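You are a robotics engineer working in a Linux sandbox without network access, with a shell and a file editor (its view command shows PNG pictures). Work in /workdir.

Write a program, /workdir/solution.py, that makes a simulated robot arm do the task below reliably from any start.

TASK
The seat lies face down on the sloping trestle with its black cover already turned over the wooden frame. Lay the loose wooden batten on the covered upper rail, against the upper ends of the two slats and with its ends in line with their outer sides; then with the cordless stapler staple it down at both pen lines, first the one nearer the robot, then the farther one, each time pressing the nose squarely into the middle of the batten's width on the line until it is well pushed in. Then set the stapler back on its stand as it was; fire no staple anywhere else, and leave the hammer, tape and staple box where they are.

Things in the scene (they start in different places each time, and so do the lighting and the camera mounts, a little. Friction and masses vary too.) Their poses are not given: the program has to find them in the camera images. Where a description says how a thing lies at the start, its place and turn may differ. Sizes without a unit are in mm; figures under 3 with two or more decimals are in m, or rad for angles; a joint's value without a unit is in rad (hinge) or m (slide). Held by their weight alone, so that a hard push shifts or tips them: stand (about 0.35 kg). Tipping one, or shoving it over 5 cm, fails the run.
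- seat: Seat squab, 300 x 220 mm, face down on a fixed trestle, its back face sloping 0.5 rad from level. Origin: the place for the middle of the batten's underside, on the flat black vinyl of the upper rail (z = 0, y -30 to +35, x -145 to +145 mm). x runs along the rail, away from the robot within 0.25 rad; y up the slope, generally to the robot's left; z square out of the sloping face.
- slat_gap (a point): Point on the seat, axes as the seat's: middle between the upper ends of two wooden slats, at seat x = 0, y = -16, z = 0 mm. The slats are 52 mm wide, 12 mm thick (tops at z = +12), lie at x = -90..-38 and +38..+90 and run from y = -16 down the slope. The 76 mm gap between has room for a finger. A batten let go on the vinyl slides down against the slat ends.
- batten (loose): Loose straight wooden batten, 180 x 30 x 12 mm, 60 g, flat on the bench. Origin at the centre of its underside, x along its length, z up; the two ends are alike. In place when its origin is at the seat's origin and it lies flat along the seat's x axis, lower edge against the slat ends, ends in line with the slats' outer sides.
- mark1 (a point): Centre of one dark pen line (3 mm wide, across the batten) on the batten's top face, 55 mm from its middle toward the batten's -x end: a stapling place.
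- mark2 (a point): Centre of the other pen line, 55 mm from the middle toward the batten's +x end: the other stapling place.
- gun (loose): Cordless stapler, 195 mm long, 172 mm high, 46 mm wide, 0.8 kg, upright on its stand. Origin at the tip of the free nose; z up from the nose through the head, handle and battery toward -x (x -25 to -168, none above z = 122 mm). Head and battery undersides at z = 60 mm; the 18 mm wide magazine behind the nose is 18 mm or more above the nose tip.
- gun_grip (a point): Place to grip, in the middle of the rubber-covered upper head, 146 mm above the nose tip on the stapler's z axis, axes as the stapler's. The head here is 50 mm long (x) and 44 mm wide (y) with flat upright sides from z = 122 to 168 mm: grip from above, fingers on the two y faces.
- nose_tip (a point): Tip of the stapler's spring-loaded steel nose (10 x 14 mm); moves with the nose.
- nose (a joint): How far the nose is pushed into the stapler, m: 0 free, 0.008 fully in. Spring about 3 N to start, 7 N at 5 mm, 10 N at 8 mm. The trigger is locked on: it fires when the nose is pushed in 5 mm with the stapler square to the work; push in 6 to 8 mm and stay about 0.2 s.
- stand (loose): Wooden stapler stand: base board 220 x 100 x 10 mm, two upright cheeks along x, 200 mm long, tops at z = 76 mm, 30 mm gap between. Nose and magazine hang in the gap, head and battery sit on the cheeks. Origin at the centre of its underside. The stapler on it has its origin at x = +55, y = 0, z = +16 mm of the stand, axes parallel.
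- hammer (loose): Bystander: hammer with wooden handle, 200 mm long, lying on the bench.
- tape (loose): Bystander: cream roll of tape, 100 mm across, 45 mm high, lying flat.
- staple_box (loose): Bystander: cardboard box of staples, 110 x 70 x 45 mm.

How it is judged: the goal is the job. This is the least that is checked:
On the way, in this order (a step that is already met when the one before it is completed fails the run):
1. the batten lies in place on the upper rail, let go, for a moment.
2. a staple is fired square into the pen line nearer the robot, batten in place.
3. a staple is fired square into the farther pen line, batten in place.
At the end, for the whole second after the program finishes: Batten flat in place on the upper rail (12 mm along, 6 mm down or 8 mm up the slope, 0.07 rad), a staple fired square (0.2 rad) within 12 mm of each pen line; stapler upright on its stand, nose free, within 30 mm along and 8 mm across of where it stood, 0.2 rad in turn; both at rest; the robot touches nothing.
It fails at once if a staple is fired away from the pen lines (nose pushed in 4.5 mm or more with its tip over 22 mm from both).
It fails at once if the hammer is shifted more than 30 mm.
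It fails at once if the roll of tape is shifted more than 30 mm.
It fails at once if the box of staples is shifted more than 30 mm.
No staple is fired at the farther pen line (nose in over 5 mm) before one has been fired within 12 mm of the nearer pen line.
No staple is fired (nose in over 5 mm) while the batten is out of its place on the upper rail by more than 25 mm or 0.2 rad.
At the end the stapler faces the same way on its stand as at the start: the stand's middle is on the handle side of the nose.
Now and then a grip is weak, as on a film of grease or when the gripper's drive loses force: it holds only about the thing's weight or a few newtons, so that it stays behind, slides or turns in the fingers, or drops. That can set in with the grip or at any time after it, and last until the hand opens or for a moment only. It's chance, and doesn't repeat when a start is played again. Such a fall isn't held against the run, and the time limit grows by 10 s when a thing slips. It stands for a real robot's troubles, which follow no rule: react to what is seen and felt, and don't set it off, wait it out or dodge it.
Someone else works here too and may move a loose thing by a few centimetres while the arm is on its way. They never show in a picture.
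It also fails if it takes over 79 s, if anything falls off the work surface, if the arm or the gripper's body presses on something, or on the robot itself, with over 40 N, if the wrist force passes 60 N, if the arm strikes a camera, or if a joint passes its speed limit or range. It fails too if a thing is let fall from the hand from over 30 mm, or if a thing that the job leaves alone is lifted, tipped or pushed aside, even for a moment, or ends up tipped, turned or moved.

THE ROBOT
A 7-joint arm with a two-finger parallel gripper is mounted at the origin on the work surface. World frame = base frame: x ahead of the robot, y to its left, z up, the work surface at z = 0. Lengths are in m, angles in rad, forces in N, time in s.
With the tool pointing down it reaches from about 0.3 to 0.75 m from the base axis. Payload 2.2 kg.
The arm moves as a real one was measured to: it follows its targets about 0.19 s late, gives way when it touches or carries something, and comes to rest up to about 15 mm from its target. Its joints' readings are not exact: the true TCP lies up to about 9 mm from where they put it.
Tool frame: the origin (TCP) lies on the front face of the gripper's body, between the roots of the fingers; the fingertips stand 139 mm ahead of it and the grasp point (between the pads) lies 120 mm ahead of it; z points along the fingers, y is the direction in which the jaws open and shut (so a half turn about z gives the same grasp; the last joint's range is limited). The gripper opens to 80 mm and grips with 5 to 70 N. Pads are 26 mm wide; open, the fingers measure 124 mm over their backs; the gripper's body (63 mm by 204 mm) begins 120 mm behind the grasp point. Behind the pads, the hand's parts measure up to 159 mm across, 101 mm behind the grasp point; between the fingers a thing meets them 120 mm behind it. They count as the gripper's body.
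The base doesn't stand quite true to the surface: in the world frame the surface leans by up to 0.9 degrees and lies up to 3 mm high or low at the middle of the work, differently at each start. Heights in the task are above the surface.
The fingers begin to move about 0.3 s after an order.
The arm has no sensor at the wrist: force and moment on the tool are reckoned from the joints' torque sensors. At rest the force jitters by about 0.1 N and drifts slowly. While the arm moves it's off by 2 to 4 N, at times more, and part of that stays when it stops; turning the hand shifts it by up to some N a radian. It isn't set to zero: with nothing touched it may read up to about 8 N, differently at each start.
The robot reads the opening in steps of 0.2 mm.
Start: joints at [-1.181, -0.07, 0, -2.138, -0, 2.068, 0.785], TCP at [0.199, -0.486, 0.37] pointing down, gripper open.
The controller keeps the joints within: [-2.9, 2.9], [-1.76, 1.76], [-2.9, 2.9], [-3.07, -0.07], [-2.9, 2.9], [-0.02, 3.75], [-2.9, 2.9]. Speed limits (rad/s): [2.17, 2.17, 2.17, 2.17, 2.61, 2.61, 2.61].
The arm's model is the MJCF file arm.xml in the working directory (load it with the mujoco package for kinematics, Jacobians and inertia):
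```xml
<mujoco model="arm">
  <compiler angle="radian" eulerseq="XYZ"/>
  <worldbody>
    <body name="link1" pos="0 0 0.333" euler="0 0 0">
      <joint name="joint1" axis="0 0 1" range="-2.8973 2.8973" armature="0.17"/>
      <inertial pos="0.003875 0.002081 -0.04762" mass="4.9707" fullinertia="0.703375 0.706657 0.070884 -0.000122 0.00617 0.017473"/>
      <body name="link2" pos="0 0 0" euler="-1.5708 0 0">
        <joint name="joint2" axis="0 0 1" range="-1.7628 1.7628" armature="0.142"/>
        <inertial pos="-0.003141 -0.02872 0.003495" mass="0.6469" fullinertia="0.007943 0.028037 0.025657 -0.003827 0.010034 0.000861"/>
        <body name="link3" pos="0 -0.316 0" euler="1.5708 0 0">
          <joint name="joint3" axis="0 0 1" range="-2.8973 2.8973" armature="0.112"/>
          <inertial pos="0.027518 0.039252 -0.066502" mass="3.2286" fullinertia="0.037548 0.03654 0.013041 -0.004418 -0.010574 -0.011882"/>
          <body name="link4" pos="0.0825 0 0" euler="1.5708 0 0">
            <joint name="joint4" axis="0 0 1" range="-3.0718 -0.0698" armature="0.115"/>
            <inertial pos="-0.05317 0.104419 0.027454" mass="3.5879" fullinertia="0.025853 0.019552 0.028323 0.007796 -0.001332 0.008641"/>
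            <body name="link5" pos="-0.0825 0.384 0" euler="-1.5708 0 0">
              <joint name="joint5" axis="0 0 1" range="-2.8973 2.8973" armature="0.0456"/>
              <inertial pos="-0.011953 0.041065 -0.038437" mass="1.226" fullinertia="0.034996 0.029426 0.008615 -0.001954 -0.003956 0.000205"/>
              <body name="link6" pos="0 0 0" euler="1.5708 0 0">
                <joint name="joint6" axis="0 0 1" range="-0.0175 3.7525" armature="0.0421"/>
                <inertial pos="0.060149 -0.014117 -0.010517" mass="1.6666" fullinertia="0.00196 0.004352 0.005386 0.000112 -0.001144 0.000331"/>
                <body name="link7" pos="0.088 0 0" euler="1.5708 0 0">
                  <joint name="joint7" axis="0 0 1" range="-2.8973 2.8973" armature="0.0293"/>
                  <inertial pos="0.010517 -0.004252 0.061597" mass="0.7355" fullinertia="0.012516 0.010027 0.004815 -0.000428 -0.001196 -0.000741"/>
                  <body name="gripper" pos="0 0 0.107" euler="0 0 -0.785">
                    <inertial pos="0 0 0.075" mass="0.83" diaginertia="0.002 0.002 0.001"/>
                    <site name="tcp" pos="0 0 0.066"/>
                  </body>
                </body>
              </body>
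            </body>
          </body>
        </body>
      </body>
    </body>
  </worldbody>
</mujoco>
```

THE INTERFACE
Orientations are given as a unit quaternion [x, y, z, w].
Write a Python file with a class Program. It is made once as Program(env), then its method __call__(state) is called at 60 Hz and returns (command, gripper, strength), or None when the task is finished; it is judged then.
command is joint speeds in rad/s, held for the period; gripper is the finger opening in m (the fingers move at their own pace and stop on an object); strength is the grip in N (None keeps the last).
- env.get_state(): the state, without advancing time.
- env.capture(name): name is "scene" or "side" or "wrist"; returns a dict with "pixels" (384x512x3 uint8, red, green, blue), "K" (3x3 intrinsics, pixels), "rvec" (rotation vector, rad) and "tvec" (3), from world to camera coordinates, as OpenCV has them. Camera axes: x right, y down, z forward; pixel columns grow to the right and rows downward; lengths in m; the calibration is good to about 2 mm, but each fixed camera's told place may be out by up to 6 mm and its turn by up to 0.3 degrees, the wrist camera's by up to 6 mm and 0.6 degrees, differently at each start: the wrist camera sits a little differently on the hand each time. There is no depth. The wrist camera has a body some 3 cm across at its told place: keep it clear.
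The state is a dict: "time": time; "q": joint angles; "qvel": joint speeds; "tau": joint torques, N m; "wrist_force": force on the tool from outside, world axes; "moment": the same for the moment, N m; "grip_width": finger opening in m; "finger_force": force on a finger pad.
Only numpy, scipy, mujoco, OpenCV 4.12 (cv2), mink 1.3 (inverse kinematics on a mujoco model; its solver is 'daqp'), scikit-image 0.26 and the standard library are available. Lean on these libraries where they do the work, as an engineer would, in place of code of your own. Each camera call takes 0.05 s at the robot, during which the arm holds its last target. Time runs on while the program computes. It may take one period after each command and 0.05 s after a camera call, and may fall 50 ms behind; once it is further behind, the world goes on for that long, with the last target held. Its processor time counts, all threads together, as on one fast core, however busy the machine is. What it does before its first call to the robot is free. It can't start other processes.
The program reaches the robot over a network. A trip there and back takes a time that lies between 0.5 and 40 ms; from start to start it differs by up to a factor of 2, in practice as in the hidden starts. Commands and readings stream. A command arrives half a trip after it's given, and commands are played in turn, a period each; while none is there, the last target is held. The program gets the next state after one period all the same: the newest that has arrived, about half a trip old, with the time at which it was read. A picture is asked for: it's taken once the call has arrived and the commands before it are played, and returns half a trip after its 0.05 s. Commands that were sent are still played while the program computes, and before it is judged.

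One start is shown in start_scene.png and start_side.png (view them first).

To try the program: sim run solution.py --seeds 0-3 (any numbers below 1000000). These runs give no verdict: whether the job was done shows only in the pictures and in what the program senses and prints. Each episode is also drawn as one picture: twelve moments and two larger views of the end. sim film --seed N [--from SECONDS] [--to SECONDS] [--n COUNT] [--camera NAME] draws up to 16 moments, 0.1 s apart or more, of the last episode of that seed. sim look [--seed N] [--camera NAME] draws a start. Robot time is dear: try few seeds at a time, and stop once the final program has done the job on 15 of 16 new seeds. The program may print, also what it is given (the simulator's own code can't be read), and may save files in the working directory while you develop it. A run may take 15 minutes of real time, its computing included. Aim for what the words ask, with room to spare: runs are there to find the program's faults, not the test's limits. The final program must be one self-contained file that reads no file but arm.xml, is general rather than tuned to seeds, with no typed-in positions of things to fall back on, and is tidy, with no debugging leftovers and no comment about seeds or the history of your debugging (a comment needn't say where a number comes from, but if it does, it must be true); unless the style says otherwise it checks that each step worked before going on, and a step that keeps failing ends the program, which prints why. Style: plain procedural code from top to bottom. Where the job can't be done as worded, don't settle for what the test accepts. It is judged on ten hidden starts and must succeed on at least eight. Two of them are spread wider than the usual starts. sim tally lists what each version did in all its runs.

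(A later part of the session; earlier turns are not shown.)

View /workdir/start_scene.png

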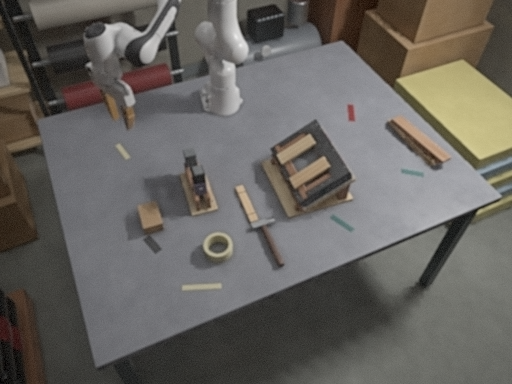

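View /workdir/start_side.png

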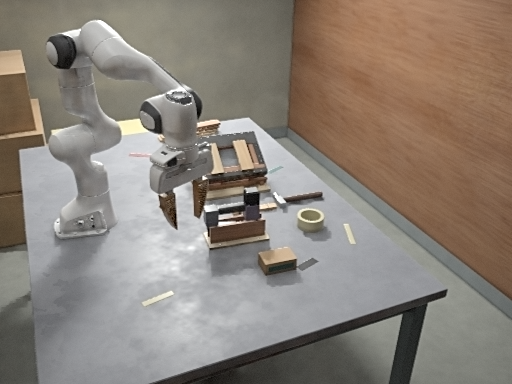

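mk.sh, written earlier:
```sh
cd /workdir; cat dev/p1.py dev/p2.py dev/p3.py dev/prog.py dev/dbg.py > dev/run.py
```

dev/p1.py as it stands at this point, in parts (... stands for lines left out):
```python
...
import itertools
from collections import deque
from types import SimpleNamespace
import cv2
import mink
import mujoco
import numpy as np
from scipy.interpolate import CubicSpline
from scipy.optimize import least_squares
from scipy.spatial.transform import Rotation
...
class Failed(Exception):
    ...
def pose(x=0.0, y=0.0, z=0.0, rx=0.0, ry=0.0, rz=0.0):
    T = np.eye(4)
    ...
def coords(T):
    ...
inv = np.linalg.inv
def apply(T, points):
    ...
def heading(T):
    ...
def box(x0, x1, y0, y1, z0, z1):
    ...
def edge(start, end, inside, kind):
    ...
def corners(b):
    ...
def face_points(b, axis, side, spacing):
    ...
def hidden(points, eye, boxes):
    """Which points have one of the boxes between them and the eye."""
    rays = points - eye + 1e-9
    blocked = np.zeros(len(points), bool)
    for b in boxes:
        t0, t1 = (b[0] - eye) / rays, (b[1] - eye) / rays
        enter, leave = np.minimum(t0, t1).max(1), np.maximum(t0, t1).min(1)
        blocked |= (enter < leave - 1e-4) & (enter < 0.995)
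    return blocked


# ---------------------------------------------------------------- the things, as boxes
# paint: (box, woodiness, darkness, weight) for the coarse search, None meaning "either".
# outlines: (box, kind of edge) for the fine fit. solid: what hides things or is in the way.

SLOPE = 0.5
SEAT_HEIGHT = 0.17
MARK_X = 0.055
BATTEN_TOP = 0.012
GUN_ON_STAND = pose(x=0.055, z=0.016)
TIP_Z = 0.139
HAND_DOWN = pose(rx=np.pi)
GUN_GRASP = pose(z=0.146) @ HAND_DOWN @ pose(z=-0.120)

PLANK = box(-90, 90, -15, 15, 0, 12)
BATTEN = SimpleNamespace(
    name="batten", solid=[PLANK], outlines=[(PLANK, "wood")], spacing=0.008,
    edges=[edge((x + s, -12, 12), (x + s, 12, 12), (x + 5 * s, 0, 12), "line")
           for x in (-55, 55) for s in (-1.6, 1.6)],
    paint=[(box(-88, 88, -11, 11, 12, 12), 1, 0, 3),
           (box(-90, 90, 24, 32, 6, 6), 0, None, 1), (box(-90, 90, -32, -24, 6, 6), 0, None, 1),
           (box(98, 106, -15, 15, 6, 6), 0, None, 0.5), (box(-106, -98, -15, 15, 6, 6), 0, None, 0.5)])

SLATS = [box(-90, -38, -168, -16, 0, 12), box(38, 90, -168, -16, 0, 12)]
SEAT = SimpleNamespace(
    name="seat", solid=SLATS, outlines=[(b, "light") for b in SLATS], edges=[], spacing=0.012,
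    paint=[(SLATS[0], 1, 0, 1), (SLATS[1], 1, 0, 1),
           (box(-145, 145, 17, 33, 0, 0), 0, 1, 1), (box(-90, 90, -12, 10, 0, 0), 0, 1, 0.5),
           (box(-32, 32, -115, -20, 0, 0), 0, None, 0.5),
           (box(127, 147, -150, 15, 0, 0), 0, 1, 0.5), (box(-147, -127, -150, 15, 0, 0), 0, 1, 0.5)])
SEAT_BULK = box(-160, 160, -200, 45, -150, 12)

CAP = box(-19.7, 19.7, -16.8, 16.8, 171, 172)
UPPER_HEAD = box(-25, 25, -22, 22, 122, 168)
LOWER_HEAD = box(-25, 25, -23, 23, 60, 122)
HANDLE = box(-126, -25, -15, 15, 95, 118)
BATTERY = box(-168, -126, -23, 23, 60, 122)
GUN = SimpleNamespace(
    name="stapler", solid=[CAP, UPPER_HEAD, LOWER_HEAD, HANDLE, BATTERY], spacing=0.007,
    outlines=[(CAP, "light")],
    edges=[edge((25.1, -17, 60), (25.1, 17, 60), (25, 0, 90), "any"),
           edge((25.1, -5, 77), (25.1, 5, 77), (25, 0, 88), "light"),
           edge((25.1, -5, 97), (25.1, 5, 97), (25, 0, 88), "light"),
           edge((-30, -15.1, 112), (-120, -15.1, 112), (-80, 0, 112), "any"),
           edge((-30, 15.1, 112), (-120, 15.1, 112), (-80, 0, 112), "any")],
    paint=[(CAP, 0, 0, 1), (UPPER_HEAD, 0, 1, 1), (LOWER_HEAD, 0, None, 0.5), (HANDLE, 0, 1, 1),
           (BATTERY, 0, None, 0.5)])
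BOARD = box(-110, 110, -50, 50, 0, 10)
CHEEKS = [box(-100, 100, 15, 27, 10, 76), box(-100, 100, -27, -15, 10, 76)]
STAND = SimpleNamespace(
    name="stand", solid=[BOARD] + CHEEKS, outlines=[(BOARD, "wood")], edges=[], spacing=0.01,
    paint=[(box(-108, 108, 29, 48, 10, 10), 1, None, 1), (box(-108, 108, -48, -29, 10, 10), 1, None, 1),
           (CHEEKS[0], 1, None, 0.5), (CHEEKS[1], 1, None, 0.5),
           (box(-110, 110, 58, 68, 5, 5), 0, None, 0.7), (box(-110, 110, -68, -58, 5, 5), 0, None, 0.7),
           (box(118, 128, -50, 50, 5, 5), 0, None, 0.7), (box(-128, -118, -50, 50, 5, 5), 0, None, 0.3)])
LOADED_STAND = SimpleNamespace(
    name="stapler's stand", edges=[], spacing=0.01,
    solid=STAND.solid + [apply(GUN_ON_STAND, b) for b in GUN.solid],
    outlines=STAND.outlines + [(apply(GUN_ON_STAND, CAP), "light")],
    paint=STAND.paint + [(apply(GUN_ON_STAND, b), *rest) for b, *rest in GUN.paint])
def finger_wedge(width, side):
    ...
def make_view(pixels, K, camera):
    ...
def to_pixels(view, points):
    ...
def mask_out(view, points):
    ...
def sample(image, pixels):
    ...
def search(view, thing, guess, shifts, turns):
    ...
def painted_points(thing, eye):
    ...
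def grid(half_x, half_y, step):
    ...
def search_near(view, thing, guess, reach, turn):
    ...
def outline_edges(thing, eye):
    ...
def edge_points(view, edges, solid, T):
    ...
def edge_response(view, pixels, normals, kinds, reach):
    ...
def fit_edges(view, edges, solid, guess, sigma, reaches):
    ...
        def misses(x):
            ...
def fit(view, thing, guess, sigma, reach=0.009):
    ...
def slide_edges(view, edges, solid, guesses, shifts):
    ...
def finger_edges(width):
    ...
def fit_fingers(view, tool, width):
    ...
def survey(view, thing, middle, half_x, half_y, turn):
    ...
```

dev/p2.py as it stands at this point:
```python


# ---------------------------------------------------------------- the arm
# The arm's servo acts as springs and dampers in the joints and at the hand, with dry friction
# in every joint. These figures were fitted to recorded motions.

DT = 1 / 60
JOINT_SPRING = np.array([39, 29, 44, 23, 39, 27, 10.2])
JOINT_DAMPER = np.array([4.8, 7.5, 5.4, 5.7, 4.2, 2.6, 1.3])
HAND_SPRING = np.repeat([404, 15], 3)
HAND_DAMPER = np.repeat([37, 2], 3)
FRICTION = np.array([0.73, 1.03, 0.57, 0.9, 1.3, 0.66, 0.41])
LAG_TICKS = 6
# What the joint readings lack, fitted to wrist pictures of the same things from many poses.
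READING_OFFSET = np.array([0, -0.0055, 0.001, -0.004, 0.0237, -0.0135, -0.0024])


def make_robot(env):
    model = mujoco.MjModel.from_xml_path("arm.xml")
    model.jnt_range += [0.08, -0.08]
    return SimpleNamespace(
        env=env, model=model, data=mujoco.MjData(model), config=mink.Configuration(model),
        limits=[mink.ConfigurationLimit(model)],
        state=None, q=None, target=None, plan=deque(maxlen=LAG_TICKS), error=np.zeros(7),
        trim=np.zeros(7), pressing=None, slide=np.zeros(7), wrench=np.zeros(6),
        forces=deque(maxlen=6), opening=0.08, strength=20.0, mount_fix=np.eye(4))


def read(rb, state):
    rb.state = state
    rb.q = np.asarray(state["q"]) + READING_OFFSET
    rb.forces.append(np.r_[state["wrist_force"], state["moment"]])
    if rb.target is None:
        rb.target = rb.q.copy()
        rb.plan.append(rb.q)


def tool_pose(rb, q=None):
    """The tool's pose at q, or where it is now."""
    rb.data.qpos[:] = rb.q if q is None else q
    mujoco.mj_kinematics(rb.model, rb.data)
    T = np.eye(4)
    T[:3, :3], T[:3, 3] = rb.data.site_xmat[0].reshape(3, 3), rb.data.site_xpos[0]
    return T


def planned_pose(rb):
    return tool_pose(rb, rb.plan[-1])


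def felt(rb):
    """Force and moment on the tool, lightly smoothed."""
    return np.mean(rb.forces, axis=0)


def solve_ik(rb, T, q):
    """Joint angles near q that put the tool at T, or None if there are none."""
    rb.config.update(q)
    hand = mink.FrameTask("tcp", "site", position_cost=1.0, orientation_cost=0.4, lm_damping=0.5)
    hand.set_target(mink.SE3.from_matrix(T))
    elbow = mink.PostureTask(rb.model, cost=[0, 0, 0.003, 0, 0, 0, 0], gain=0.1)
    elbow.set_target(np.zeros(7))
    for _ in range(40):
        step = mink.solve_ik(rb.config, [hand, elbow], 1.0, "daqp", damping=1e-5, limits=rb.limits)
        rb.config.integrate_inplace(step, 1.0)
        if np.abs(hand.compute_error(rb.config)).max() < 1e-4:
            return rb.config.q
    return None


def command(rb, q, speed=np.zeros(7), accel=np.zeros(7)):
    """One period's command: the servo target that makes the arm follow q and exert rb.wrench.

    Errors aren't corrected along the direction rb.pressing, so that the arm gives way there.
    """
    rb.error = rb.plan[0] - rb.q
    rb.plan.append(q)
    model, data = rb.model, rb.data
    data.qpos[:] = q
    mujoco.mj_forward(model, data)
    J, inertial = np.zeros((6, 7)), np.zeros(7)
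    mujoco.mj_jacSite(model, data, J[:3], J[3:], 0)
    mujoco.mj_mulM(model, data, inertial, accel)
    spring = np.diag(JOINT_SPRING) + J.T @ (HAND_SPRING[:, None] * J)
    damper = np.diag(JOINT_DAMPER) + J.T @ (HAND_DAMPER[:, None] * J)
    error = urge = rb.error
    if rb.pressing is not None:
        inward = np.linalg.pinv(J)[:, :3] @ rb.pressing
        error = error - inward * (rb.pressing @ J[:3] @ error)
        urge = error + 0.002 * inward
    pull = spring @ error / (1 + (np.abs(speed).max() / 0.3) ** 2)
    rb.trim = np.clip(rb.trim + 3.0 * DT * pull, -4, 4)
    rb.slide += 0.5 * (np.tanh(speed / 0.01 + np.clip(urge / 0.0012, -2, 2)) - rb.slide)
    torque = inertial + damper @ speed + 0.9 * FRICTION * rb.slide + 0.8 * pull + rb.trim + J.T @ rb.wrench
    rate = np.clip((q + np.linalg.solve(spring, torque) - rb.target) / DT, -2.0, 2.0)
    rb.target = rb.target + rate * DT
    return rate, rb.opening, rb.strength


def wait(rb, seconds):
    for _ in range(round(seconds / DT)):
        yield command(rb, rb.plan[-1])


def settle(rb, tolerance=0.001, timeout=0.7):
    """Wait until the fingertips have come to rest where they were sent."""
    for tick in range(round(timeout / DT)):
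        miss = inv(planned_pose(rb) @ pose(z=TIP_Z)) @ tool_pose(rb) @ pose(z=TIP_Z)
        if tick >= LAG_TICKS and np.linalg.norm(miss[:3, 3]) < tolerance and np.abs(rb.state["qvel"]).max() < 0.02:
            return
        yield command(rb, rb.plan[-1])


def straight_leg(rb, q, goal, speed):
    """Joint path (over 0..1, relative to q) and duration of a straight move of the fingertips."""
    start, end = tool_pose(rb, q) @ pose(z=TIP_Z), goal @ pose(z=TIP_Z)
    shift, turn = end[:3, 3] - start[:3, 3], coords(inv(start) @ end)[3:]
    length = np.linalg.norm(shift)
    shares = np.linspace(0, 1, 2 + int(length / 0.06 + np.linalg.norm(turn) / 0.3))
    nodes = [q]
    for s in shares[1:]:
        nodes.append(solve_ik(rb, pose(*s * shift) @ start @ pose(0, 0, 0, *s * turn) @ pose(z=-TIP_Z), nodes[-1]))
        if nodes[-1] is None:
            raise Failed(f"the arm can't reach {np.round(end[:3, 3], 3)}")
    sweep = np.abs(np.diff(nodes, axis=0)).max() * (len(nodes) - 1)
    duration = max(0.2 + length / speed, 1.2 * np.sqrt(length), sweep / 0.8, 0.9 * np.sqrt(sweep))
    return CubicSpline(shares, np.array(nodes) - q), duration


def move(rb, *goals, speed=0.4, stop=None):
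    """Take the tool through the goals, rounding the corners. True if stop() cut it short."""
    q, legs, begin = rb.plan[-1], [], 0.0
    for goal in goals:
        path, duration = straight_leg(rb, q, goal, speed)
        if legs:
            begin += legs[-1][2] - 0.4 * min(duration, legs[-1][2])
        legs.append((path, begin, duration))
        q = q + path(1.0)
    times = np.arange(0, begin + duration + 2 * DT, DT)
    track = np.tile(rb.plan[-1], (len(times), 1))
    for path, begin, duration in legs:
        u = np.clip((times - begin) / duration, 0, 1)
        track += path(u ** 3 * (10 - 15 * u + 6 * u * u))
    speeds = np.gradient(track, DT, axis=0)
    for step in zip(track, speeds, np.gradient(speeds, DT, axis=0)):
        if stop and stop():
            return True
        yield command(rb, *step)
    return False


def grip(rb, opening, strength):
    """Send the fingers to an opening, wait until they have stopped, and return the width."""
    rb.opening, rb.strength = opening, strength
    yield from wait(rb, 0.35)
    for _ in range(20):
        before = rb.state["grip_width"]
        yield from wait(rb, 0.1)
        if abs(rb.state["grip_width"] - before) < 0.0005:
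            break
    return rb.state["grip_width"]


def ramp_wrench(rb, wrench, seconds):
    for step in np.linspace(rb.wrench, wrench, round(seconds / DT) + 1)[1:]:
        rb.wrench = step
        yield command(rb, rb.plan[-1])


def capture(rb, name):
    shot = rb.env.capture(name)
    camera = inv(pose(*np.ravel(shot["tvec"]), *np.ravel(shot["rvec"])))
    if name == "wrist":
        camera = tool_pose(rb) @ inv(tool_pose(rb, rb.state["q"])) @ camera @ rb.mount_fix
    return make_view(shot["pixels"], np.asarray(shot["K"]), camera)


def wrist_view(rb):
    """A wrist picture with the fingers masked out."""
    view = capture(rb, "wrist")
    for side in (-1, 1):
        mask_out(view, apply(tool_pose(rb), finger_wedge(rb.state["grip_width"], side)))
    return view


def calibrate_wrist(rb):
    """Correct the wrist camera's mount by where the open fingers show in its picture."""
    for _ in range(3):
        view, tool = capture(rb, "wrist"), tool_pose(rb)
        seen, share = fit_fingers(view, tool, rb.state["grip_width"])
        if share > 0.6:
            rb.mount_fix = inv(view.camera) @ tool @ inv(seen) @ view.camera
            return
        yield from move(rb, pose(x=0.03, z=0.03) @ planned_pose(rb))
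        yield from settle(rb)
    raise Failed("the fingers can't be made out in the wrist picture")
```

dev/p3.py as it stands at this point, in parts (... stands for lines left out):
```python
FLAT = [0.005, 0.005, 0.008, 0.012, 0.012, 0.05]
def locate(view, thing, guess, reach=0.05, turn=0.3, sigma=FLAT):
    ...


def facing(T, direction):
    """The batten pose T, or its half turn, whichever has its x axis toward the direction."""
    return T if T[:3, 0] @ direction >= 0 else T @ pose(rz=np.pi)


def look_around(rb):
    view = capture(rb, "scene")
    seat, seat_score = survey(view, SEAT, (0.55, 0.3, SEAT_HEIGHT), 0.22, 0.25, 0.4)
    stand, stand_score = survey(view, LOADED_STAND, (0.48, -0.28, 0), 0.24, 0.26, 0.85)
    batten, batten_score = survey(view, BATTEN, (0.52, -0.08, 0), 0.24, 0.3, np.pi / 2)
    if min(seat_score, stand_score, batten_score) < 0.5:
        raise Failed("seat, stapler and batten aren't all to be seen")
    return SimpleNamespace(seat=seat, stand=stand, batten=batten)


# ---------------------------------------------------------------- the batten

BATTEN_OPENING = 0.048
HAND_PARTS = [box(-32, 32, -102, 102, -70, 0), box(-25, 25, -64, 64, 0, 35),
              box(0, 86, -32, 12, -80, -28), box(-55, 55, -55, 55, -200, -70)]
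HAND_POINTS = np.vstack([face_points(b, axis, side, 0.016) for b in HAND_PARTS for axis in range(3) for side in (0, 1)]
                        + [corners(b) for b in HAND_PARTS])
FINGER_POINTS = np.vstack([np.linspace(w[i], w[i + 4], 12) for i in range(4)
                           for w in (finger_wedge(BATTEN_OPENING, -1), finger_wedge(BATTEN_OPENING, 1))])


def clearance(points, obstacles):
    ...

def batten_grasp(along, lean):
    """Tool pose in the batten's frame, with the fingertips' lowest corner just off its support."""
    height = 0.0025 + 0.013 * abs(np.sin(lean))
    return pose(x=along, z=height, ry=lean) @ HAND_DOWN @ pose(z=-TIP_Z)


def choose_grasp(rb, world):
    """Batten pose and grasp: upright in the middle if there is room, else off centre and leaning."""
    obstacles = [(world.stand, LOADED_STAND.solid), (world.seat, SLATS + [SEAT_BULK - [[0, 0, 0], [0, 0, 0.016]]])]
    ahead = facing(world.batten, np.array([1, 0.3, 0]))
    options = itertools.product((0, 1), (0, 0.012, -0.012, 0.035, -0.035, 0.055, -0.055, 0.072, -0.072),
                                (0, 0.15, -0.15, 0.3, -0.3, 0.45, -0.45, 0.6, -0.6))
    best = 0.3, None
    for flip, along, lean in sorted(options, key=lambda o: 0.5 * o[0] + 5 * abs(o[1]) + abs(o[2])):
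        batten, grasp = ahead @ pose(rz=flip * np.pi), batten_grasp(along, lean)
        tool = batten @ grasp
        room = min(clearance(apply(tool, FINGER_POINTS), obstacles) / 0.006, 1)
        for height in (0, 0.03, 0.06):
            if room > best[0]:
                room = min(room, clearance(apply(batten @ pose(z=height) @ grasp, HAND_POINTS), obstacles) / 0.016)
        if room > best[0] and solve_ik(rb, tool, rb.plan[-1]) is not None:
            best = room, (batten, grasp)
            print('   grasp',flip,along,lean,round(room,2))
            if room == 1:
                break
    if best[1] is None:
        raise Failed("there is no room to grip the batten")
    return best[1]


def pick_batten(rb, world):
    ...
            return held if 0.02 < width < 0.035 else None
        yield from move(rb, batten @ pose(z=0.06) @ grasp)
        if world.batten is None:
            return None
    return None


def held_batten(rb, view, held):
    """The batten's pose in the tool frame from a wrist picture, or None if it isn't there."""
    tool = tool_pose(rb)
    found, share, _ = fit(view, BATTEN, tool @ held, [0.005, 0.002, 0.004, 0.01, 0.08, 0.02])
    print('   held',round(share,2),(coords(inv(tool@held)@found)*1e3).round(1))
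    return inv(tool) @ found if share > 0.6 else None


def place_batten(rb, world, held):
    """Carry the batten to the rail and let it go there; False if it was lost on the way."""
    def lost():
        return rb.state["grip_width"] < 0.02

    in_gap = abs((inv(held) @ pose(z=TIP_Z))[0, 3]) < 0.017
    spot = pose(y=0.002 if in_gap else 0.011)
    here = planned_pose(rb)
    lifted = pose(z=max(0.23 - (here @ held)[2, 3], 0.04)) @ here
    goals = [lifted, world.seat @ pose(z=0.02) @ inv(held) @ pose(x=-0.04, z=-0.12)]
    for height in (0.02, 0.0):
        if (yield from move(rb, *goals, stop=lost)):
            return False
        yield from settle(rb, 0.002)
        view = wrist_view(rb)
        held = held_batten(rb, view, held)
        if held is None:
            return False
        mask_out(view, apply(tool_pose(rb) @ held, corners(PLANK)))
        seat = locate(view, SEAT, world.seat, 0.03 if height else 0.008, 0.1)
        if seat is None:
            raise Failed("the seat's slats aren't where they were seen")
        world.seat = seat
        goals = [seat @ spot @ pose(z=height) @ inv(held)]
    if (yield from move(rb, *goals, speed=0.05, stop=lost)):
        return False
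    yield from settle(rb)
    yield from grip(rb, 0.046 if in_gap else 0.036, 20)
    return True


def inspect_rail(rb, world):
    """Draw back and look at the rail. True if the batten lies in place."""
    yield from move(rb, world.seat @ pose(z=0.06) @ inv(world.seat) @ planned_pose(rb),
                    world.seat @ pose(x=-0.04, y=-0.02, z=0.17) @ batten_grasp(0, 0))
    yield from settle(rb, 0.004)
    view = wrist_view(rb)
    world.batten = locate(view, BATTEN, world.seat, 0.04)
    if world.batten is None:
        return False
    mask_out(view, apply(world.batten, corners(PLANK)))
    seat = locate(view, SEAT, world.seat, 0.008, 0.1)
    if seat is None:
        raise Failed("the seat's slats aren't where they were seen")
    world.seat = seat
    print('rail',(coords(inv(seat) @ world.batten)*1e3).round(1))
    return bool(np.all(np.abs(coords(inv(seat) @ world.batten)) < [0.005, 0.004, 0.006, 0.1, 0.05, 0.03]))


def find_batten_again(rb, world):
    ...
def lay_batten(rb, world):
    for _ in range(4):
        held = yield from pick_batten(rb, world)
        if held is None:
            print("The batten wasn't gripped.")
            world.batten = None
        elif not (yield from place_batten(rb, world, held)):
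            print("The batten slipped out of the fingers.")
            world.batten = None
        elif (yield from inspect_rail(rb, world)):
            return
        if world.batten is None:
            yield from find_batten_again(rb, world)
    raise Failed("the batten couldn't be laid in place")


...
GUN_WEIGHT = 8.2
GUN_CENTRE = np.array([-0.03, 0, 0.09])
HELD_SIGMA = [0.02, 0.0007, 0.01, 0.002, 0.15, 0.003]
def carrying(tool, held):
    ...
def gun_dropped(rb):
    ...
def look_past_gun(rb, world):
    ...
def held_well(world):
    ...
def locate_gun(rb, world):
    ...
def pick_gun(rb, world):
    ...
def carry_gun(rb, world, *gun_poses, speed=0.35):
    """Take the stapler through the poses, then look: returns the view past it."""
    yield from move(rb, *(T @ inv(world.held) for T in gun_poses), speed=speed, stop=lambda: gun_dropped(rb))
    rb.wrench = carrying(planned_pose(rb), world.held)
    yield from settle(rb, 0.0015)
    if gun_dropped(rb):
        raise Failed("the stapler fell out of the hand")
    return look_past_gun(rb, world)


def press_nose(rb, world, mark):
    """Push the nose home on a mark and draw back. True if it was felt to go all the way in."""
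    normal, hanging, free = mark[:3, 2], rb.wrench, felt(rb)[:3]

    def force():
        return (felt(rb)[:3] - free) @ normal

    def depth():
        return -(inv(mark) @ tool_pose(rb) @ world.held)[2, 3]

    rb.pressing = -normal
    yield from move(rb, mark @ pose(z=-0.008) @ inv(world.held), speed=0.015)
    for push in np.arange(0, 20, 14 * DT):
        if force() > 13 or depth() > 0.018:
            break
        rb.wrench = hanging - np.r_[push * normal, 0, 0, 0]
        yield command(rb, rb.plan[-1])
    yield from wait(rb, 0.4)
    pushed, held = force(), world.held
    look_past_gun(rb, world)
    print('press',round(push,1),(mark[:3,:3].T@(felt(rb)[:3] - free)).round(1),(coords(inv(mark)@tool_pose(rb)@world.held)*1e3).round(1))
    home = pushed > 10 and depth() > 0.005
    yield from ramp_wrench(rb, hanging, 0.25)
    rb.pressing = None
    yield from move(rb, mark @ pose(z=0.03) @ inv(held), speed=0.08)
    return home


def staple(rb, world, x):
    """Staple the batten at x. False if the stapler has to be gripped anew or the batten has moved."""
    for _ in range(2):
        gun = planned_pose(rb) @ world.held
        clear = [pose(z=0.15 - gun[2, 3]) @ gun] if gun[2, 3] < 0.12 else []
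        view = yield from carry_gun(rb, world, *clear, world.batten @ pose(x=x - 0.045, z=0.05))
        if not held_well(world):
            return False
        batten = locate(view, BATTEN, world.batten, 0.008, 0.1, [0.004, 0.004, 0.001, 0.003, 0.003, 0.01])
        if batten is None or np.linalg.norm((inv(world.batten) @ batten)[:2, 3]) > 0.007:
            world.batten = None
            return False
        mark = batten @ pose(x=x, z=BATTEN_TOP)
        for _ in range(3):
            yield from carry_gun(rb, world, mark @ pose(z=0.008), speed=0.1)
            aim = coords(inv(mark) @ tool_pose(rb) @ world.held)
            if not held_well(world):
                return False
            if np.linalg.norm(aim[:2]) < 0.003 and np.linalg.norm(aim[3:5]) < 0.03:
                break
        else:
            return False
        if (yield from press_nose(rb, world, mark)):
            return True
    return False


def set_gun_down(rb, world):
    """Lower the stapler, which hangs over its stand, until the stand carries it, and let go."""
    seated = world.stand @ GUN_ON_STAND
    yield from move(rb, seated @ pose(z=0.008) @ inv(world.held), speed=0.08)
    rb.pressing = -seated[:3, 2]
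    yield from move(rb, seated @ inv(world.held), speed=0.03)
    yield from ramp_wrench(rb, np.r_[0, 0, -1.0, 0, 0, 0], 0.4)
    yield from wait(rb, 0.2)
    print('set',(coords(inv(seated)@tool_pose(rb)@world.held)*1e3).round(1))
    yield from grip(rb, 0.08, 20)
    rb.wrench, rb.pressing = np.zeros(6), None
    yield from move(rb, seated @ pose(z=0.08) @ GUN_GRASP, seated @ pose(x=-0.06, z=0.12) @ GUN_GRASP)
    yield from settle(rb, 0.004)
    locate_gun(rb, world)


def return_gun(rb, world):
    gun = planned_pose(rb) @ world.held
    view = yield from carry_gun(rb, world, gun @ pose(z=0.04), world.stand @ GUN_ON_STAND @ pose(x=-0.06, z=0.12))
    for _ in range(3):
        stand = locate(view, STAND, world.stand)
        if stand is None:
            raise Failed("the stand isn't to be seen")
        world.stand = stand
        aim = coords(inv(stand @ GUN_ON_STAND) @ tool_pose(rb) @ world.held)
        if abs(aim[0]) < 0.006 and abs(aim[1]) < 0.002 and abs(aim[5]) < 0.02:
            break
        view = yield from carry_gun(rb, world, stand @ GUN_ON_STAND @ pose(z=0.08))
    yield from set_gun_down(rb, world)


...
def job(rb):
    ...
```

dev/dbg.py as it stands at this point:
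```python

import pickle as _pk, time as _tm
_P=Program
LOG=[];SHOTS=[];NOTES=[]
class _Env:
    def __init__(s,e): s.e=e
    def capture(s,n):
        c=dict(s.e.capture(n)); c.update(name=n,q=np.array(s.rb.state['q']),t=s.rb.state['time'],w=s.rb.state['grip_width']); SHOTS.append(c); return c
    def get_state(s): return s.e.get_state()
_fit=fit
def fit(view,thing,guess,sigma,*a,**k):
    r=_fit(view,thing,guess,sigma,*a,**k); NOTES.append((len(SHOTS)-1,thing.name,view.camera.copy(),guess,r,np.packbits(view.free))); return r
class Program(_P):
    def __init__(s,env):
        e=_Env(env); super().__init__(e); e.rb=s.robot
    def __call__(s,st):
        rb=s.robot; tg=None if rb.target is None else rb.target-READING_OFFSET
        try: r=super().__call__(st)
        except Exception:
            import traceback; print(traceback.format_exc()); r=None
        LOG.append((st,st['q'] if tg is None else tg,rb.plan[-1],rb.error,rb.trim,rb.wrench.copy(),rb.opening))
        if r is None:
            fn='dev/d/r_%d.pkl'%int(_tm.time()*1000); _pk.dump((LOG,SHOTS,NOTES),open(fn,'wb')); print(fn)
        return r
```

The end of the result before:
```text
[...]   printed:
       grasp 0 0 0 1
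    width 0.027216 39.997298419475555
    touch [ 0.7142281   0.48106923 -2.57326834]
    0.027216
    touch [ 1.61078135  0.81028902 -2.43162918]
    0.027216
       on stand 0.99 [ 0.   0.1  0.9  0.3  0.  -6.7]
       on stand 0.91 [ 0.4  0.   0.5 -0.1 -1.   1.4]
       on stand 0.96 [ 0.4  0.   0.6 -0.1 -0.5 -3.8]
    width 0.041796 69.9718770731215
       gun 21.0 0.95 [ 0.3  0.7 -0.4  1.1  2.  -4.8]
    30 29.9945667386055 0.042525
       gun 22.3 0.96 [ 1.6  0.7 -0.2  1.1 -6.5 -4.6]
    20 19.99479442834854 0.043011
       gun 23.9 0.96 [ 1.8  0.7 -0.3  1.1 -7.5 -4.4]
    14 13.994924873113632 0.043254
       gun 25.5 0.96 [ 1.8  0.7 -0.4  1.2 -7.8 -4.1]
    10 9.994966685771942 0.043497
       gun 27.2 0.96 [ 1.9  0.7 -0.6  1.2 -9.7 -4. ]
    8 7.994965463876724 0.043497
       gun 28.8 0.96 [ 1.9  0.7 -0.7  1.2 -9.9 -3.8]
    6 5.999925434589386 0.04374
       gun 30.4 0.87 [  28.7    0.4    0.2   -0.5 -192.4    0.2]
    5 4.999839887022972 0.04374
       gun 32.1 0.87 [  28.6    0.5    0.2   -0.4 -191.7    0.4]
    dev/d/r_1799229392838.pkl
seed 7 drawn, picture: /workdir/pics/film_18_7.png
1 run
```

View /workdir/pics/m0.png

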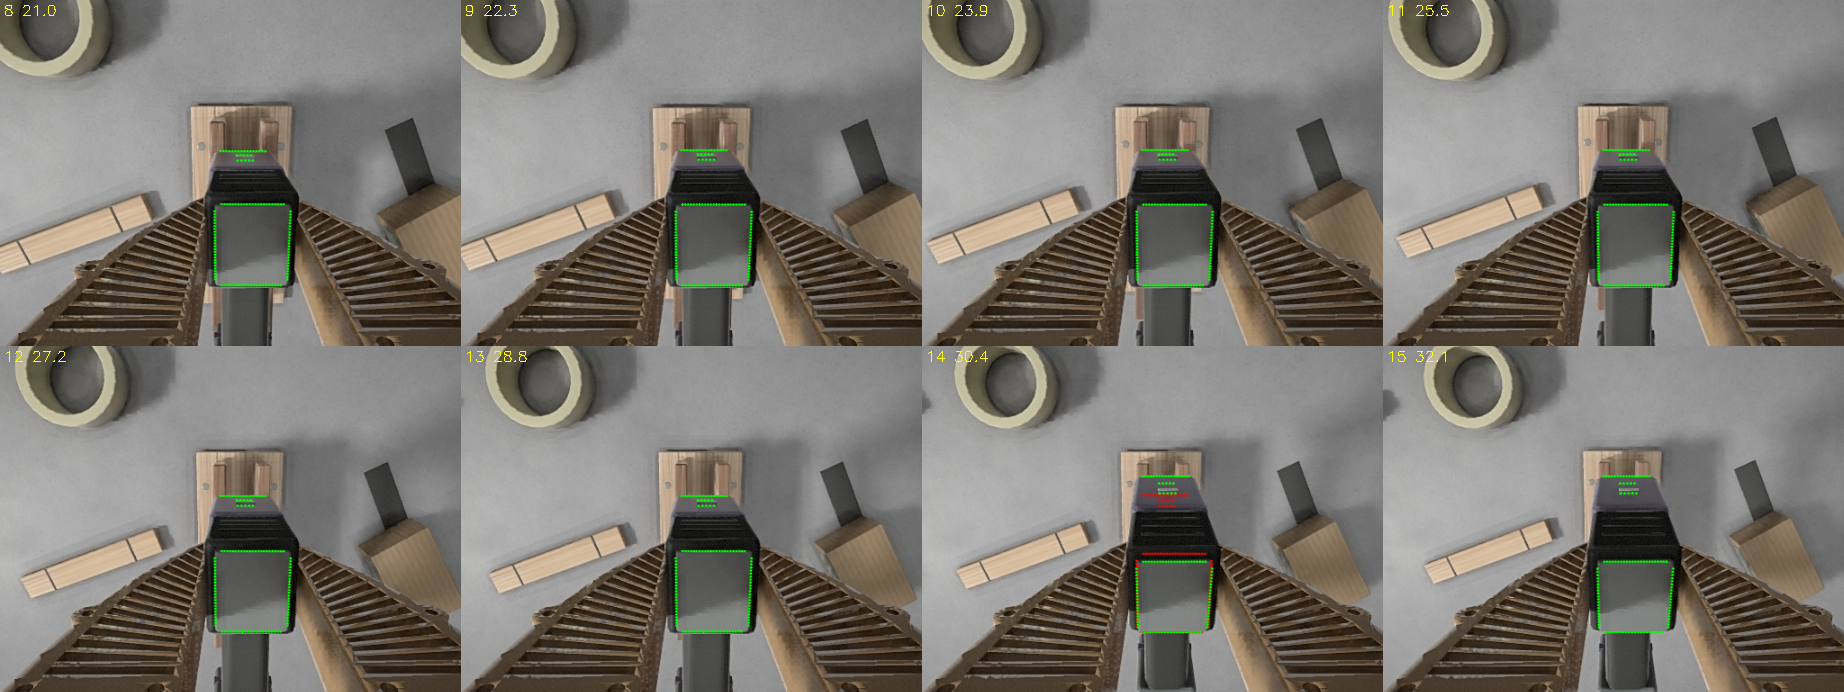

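```bash
cd /workdir; python - <<'E'
def rep(s,a,b):
    assert a in s,a
    return s.replace(a,b)
s=open('dev/p1.py').read()
s=rep(s,'edge((25.1, -5, 77), (25.1, 5, 77), (25, 0, 88), "light")','edge((27.5, -5, 90), (27.5, 5, 90), (25, 0, 97), "light")')
s=rep(s,'(25.1, 5, 97), (25, 0, 88)','(25.1, 5, 97), (27.5, 0, 90)')
open('dev/p1.py','w').write(s)
s=open('dev/p2.py').read()
i=s.index("def straight_leg");j=s.index("def grip(")
s=s[:i]+'''def reachable(rb, T):
    """Whether the tool can be at T with the elbow still well bent."""
    bearing = np.arctan2(T[1, 3], T[0, 3])
    wrist = (bearing + 0.785 - heading(T) + np.pi) % (2 * np.pi) - np.pi
    q = solve_ik(rb, T, np.array([bearing, 0.3, 0, -1.8, 0, 2.1, np.clip(wrist, -2.8, 2.8)]))
    return q is not None and q[3] < -0.8


def first_reachable(rb, options):
    """The first of the tool poses that is comfortably in reach, else the last one."""
    return next((T for T in options if reachable(rb, T)), options[-1])


def straight_leg(rb, q, goal, speed):
    """Joint path (over 0..1, relative to q) and duration of a straight move of the fingertips."""
    start, end = tool_pose(rb, q) @ pose(z=TIP_Z), goal @ pose(z=TIP_Z)
    shift, between = end[:3, 3] - start[:3, 3], inv(start) @ end
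    twist = heading(between)
    last_joint = q[6] + twist + np.arctan2(end[1, 3], end[0, 3]) - np.arctan2(start[1, 3], start[0, 3])
    if abs(twist) > 1 and abs(last_joint) > 2.9:
        twist -= 2 * np.pi * np.sign(last_joint)
    tilt = coords(between @ pose(rz=-twist))[3:]
    length = np.linalg.norm(shift)
    shares = np.linspace(0, 1, 2 + int(length / 0.06 + np.linalg.norm(tilt) / 0.3 + abs(twist) / 0.5))
    nodes = [q]
    for s in shares[1:]:
        T = pose(*s * shift) @ start @ pose(0, 0, 0, *s * tilt) @ pose(z=-TIP_Z, rz=s * twist)
        nodes.append(solve_ik(rb, T, nodes[-1]))
        if nodes[-1] is None:
            raise Failed(f"the arm can't reach {np.round(T[:3, 3], 3)}")
    turning = (np.abs(np.diff(nodes, axis=0)) / MEAN_JOINT_SPEED).max() * (len(nodes) - 1)
    duration = max(0.2 + length / speed, 1.6 * np.sqrt(length), turning, 0.9 * np.sqrt(turning))
    return CubicSpline(shares, np.array(nodes) - q), duration


def move(rb, *goals, speed=0.35, stop=None):
    """Take the tool through the goals, rounding the corners. True if stop() cut it short."""
    q, legs, begin = rb.plan[-1], [], 0.0
    for goal in goals:
        path, duration = straight_leg(rb, q, goal, speed)
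        if legs:
            begin += legs[-1][2] - 0.4 * min(duration, legs[-1][2])
        legs.append((path, begin, duration))
        q = q + path(1.0)
    times = np.arange(0, begin + duration + 2 * DT, DT)
    track = np.tile(rb.plan[-1], (len(times), 1))
    for path, begin, duration in legs:
        u = np.clip((times - begin) / duration, 0, 1)
        track += path(u ** 3 * (10 - 15 * u + 6 * u * u))
    spline, clock, pace, slowing = CubicSpline(times, track), 0.0, 1.0, 0.0
    while clock < times[-1] and pace > 0:
        if not slowing and stop and stop():
            slowing = 1 / (0.1 + 0.4 * np.abs(spline(clock, 1)).max())
        pace = max(pace - slowing * DT, 0)
        clock = min(clock + pace * DT, times[-1])
        yield command(rb, spline(clock), spline(clock, 1) * pace,
                      spline(clock, 2) * pace ** 2 - spline(clock, 1) * slowing)
    return slowing > 0


'''+s[j:]
s=rep(s,"LAG_TICKS = 6\n","LAG_TICKS = 6\nMEAN_JOINT_SPEED = np.array([0.75, 0.75, 0.75, 0.75, 0.85, 0.85, 0.9])\n")
s=rep(s,"def ramp_wrench",'''def grip_failing(rb):
    """Whether the closed fingers have lost their force or what they held."""
    return rb.state["finger_force"] < 0.4 * rb.strength or rb.state["grip_width"] < 0.018


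def ramp_wrench''')
open('dev/p2.py','w').write(s)

s=open('dev/p3.py').read()
s=rep(s,"height = 0.0025 +","height = 0.001 +")
i=s.index("def choose_grasp");j=s.index("def held_batten")
s=s[:i]+'''def clutter_beside(view, batten):
    """World points on the bench beside the batten that look unlike the rest of the strip they are in."""
    xs, ys = np.arange(-0.1, 0.1, 0.003), np.arange(0.019, 0.04, 0.003)
    points = apply(batten, np.stack(np.meshgrid(xs, np.r_[-ys, ys], [0.008]), -1)[:, :, 0])
    pixels = to_pixels(view, apply(inv(view.camera), points))
    rgb = sample(view.rgb, pixels)
    odd = np.abs(rgb - np.median(rgb, axis=1, keepdims=True)).max(2) > 22
    return points[odd & (sample(view.free, pixels) > 0)]


def choose_grasp(rb, world, clutter):
    """Batten pose and grasp: upright in the middle if there is room, else off centre or leaning."""
    obstacles = [(world.stand, LOADED_STAND.solid), (world.seat, SLATS + [SEAT_BULK])]
    ahead = facing(world.batten, AHEAD)
    clutter_x = apply(inv(ahead), clutter)[:, 0]

    def cost(option):
        flip, along, lean = option
        crowding = np.sum(np.abs(clutter_x - along * (1 - 2 * flip)) < 0.021 + 0.02 * abs(lean))
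        return 0.5 * flip + 5 * abs(along) + 2 * abs(lean) + 0.02 * min(crowding, 60)

    options = itertools.product((0, 1), (0, 0.012, -0.012, 0.035, -0.035, 0.055, -0.055, 0.072, -0.072),
                                (0, 0.15, -0.15, 0.3, -0.3, 0.45, -0.45, 0.6, -0.6))
    best = 0.3, None
    for flip, along, lean in sorted(options, key=cost):
        batten, grasp = ahead @ pose(rz=flip * np.pi), batten_grasp(along, lean)
        room = min(clearance(apply(batten @ grasp, FINGER_POINTS), obstacles) / 0.006, 1)
        for height in (0, 0.03, 0.06):
            if room > best[0]:
                room = min(room, clearance(apply(batten @ pose(z=height) @ grasp, HAND_POINTS), obstacles) / 0.018)
        if room > best[0] and reachable(rb, batten @ pose(z=0.16) @ grasp):
            best = room, (batten, grasp)
            print('   grasp',flip,along,lean,round(room,2),len(clutter),round(cost((flip,along,lean)),2))
            if room == 1:
                break
    if best[1] is None:
        raise Failed("there is no room to grip the batten")
    return best[1]


def sight_batten(rb, world, guess, reach=0.05):
    """Update world.batten (None if it isn't near the guess) from a wrist picture; return the view."""
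    view = wrist_view(rb)
    world.batten = locate(view, BATTEN, guess, reach)
    return view


def pick_batten(rb, world):
    """Grip the batten; return its pose in the tool frame, or None if it wasn't got."""
    rb.opening = BATTEN_OPENING
    batten = facing(world.batten, AHEAD)
    here = planned_pose(rb)
    yield from move(rb, pose(z=max(CLEAR_Z + TIP_Z - here[2, 3], 0)) @ here,
                    first_reachable(rb, [batten @ pose(x=-0.04, z=z) @ batten_grasp(0, lean) for z, lean in
                                         ((CLEAR_Z, 0), (CLEAR_Z, -0.2), (CLEAR_Z, 0.2), (0.15, 0))]))
    yield from settle(rb, 0.004)
    view = sight_batten(rb, world, batten)
    stand = locate(view, LOADED_STAND, world.stand, 0.03, 0.1)
    if stand is not None:
        world.stand = stand
    for _ in range(3):
        if world.batten is None:
            break
        on_bench = world.batten[2, 3] < 0.05
        batten, grasp = choose_grasp(rb, world, clutter_beside(view, world.batten) if on_bench else np.zeros((0, 3)))
        above = np.clip((inv(batten) @ planned_pose(rb) @ pose(z=TIP_Z))[2, 3], 0.07, 0.2)
        yield from move(rb, batten @ pose(z=above) @ grasp)
        for height, speed, slack in ((0.04, 0.25, 0.008), (0.0, 0.07, 0.004)):
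            yield from move(rb, batten @ pose(z=height) @ grasp, speed=speed)
            yield from settle(rb)
            view = sight_batten(rb, world, batten)
            if world.batten is None or np.linalg.norm((inv(batten) @ world.batten)[:2, 3]) > slack:
                break
            batten = world.batten
        else:
            held = inv(tool_pose(rb)) @ batten
            yield from grip(rb, 0.0, 40)
            print('width',rb.state['grip_width'],rb.state['finger_force'])
            if not grip_failing(rb):
                return held
            yield from grip(rb, BATTEN_OPENING, 20)
        yield from move(rb, batten @ pose(z=0.07) @ grasp)
    return None


'''+s[j:]
s=rep(s,"BATTEN_OPENING = 0.048\n","BATTEN_OPENING = 0.048\nCLEAR_Z = 0.22\nAHEAD = np.array([1, 0.3, 0])\n")
i=s.index("def held_batten");j=s.index("def inspect_rail")
s=s[:i]+'''def held_batten(rb, view, held):
    """The batten's pose in the tool frame from a wrist picture, or None if it isn't there."""
    tool, sigma = tool_pose(rb), [0.005, 0.001, 0.004, 0.01, 0.08, 0.005]
    pinch = pose(*(inv(held) @ pose(z=TIP_Z - 0.005))[:3, 3])
    for pitch in (0, 0.15, -0.15, 0.3, -0.3, 0.5, -0.5):
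        found, share, lines = fit(view, BATTEN, tool @ held @ pinch @ pose(ry=pitch) @ inv(pinch), sigma)
        print('   held',round(share,2),round(lines,2),(coords(inv(tool@held)@found)*1e3).round(1))
        if share > 0.6 and lines > 0.6:
            return inv(tool) @ found
    return None


def place_batten(rb, world, held):
    """Carry the batten to the rail and let it go there; False if it was lost on the way."""
    def lost():
        return rb.state["grip_width"] < 0.018

    def over_rail(end_for_end, y, z):
        return world.seat @ pose(y=y, z=z, rz=end_for_end) @ inv(held)

    standoff = pose(x=-0.04, z=-0.1)
    turn = next((a for a in (0, np.pi) if reachable(rb, over_rail(a, 0, 0.02) @ standoff)), 0)
    here = planned_pose(rb)
    if (yield from move(rb, pose(z=0.02) @ here, speed=0.06, stop=lambda: grip_failing(rb))):
        if not lost():
            yield from move(rb, here, speed=0.06)
        return False
    world.batten = None
    lifted = pose(z=max(CLEAR_Z - (here @ held)[2, 3], 0.04)) @ here
    goals = [first_reachable(rb, [lifted, pose(z=-0.03) @ lifted]), over_rail(turn, 0, 0.02) @ standoff]
    for height in (0.02, 0.0):
        if (yield from move(rb, *goals, stop=lost)):
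            return False
        yield from settle(rb, 0.002)
        view = wrist_view(rb)
        held = held_batten(rb, view, held)
        if held is None:
            raise Failed("the batten can't be made out in the hand")
        mask_out(view, apply(tool_pose(rb) @ held, corners(PLANK)))
        sight_seat(view, world, 0.03 if height else 0.008)
        in_gap = abs((inv(held) @ pose(z=TIP_Z))[0, 3]) < 0.017
        goals = [over_rail(turn, 0.002 if in_gap else 0.011, height)]
    if (yield from move(rb, *goals, speed=0.05, stop=lost)):
        return False
    yield from settle(rb)
    yield from grip(rb, 0.046 if in_gap else 0.036, 20)
    return True


'''+s[j:]
s=rep(s,'''    seat = locate(view, SEAT, world.seat, 0.008, 0.1)
    if seat is None:
        raise Failed("the seat's slats aren't where they were seen")
    world.seat = seat
    print('rail',(coords(inv(seat) @ world.batten)*1e3).round(1))
    return bool(np.all(np.abs(coords(inv(seat) @ world.batten))''','''    sight_seat(view, world, 0.008)
    print('rail',(coords(inv(world.seat) @ world.batten)*1e3).round(1))
    return bool(np.all(np.abs(coords(inv(world.seat) @ world.batten))''')
s=rep(s,"def look_around",'''def sight_seat(view, world, reach):
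    world.seat = locate(view, SEAT, world.seat, reach, 0.1)
    if world.seat is None:
        raise Failed("the seat's slats aren't where they were seen")


def look_around''')
s=rep(s,'''            print("The batten wasn't gripped.")
            world.batten = None
''','''            print("The batten wasn't gripped.")
''')
s=rep(s,'''            print("The batten slipped out of the fingers.")
            world.batten = None
''','''            print("The batten slipped in the fingers.")
            yield from grip(rb, BATTEN_OPENING, 20)
''')
s=rep(s,'''    yield from move(rb, *(T @ inv(world.held) for T in gun_poses), speed=speed, stop=lambda: gun_dropped(rb))
''','''    yield from move(rb, *(T @ inv(world.held) for T in gun_poses), speed=speed, stop=lambda: gun_dropped(rb))
''')
s=rep(s,'''clear = [pose(z=0.15 - gun[2, 3]) @ gun] if gun[2, 3] < 0.12 else []''','''clear = [pose(z=0.11 - gun[2, 3]) @ gun] if gun[2, 3] < 0.1 else []''')
s=rep(s,'''        mark = batten @ pose(x=x, z=BATTEN_TOP)
''','''        mark = batten @ pose(x=x, z=BATTEN_TOP) @ lean
''')
s=rep(s,'''world.batten @ pose(x=x - 0.045, z=0.05))''','''world.batten @ pose(x=x - 0.045, z=0.05) @ lean)''')
s=rep(s,'''the batten has moved."""
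''','''the batten has moved."""
    leans = [pose(rx=0.1 * s, ry=-0.04 * s) for s in (0, 0.5, 1)]
    lean = next((L for L in leans if reachable(rb, world.batten @ pose(x=x, z=0.03) @ L @ GUN_GRASP)), leans[-1])
''')
s=rep(s,"mark @ pose(z=0.03) @ inv(held)","mark @ pose(z=0.016) @ inv(held)")
s=rep(s,"view = yield from carry_gun(rb, world, gun @ pose(z=0.04),","view = yield from carry_gun(rb, world, gun @ pose(x=-0.04, z=0.03),")
s=rep(s,"stand @ GUN_ON_STAND @ pose(z=0.08))\n","stand @ GUN_ON_STAND @ pose(z=0.075))\n")
s=rep(s,"seated @ pose(z=0.08) @ GUN_GRASP","seated @ pose(z=0.065) @ GUN_GRASP")
open('dev/p3.py','w').write(s)
s=open('dev/p1.py').read()
s=rep(s,"SEAT_BULK = box(-160, 160, -200, 45, -150, 12)","SEAT_BULK = box(-160, 160, -200, 45, -150, -6)")
open('dev/p1.py','w').write(s)
s=open('dev/dbg.py').read()
s=rep(s,"        if r is None:\n","""        wk=rb.opening==0 and st['finger_force']<.5*rb.strength and len(LOG)>2 and LOG[-2][0]['finger_force']>=.5*rb.strength
        if wk: print('WEAK at',round(st['time'],2),st['grip_width'])
        if r is None:
""")
open('dev/dbg.py','w').write(s)
E
cat > dev/go.sh <<'E'
cd /workdir; sh dev/mk.sh; sim run dev/run.py --seeds $1 > dev/out.txt; cat dev/out.txt >> dev/all.txt; grep -v -E '^       (locate|gun|held|on stand)|drawn|printed|width' dev/out.txt | sed 's/(forces smoothed.*limit)//'
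E
sh dev/go.sh 6-9
```

```text
seed 6: ran (50.67 s, 0.88 s of it while the program computed)
  peaks : {'wrist_N': 26.84, 'joint_speed': 0.57}
       grasp 0 0.072 0 0.57 20 0.36
       grasp 0 0.055 0.15 0.83 20 0.57
       grasp 0 0.072 0.15 1 20 0.68
    rail [-6.4 -1.1  0.6 -4.3  0.5 -0.8]
       grasp 0 0 0 1 0 0.0
    rail [ 0.5 -1.3 -0.5 -2.9  2.8 -0.2]
    press 16.3 [ 0.7 -1.5 13.5] [ 1.1 -0.7 -9.9 -0.7 -3.7 -0.6]
    press 17.5 [-0.9  0.6 14.3] [ 1.5 -0.4 -9.  -0.5 -5.4 -1.2]
    set [-0.5  0.1  4.7 -0.3  3.7 -0.1]
    Done: the batten is stapled at both lines and the stapler is on its stand.
    dev/d/r_1799229557733.pkl
seed 7: ran (42.83 s, 0.66 s of it while the program computed)
  peaks : {'wrist_N': 12.8, 'joint_speed': 0.64}
       grasp 0 0 0 1 6 0.0
    rail [ 1.7 -0.8  0.6 -5.4  7.1  0.7]
    press 16.8 [ 2.9  0.4 15. ] [ 0.4 -0.7 -8.9 -1.2  3.7  0.6]
    press 14.7 [ 1.3 -0.3 14.9] [ 0.5 -0.6 -6.8 -0.7 -0.6 -0.3]
    set [-0.8 -0.5  0.3 -0.8  1.4  0.3]
    Done: the batten is stapled at both lines and the stapler is on its stand.
    dev/d/r_1799229547039.pkl
seed 8: ran (13.29 s, 0.6 s of it while the program computed)
  peaks : {'wrist_N': 3.83, 'joint_speed': 0.65}; upsets: ['batten was moved 16 mm at 3.9 s']
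       grasp 0 0 0 1 1 0.0
       grasp 0 0 0 1 94 0.0
    Stopped at 11.9 s: the seat's slats aren't where they were seen
    dev/d/r_1799229519051.pkl
seed 9: ran (45.84 s, 0.74 s of it while the program computed)
  peaks : {'wrist_N': 11.7, 'joint_speed': 0.49}; upsets: ['batten was moved 22 mm at 3.5 s']
       grasp 0 0 0 1 28 0.0
       grasp 0 0 0 1 49 0.0
    WEAK at 7.49 0.027702
       grasp 0 -0.035 0 1 117 0.18
    rail [-0.5 -0.8 -0.1  1.1 -0.5 -1.3]
    press 14.5 [-1.5 -1.1 14.5] [ 0.3 -0.7 -9.  -1.6 -1.2  0.4]
    press 17.5 [-1.  -0.6 15. ] [ 0.2 -0.9 -9.7 -1.7  0.1  0.1]
    set [-0.2  0.   0.4 -0.1  0.4 -0.7]
    Done: the batten is stapled at both lines and the stapler is on its stand.
    dev/d/r_1799229555147.pkl
4 run
```

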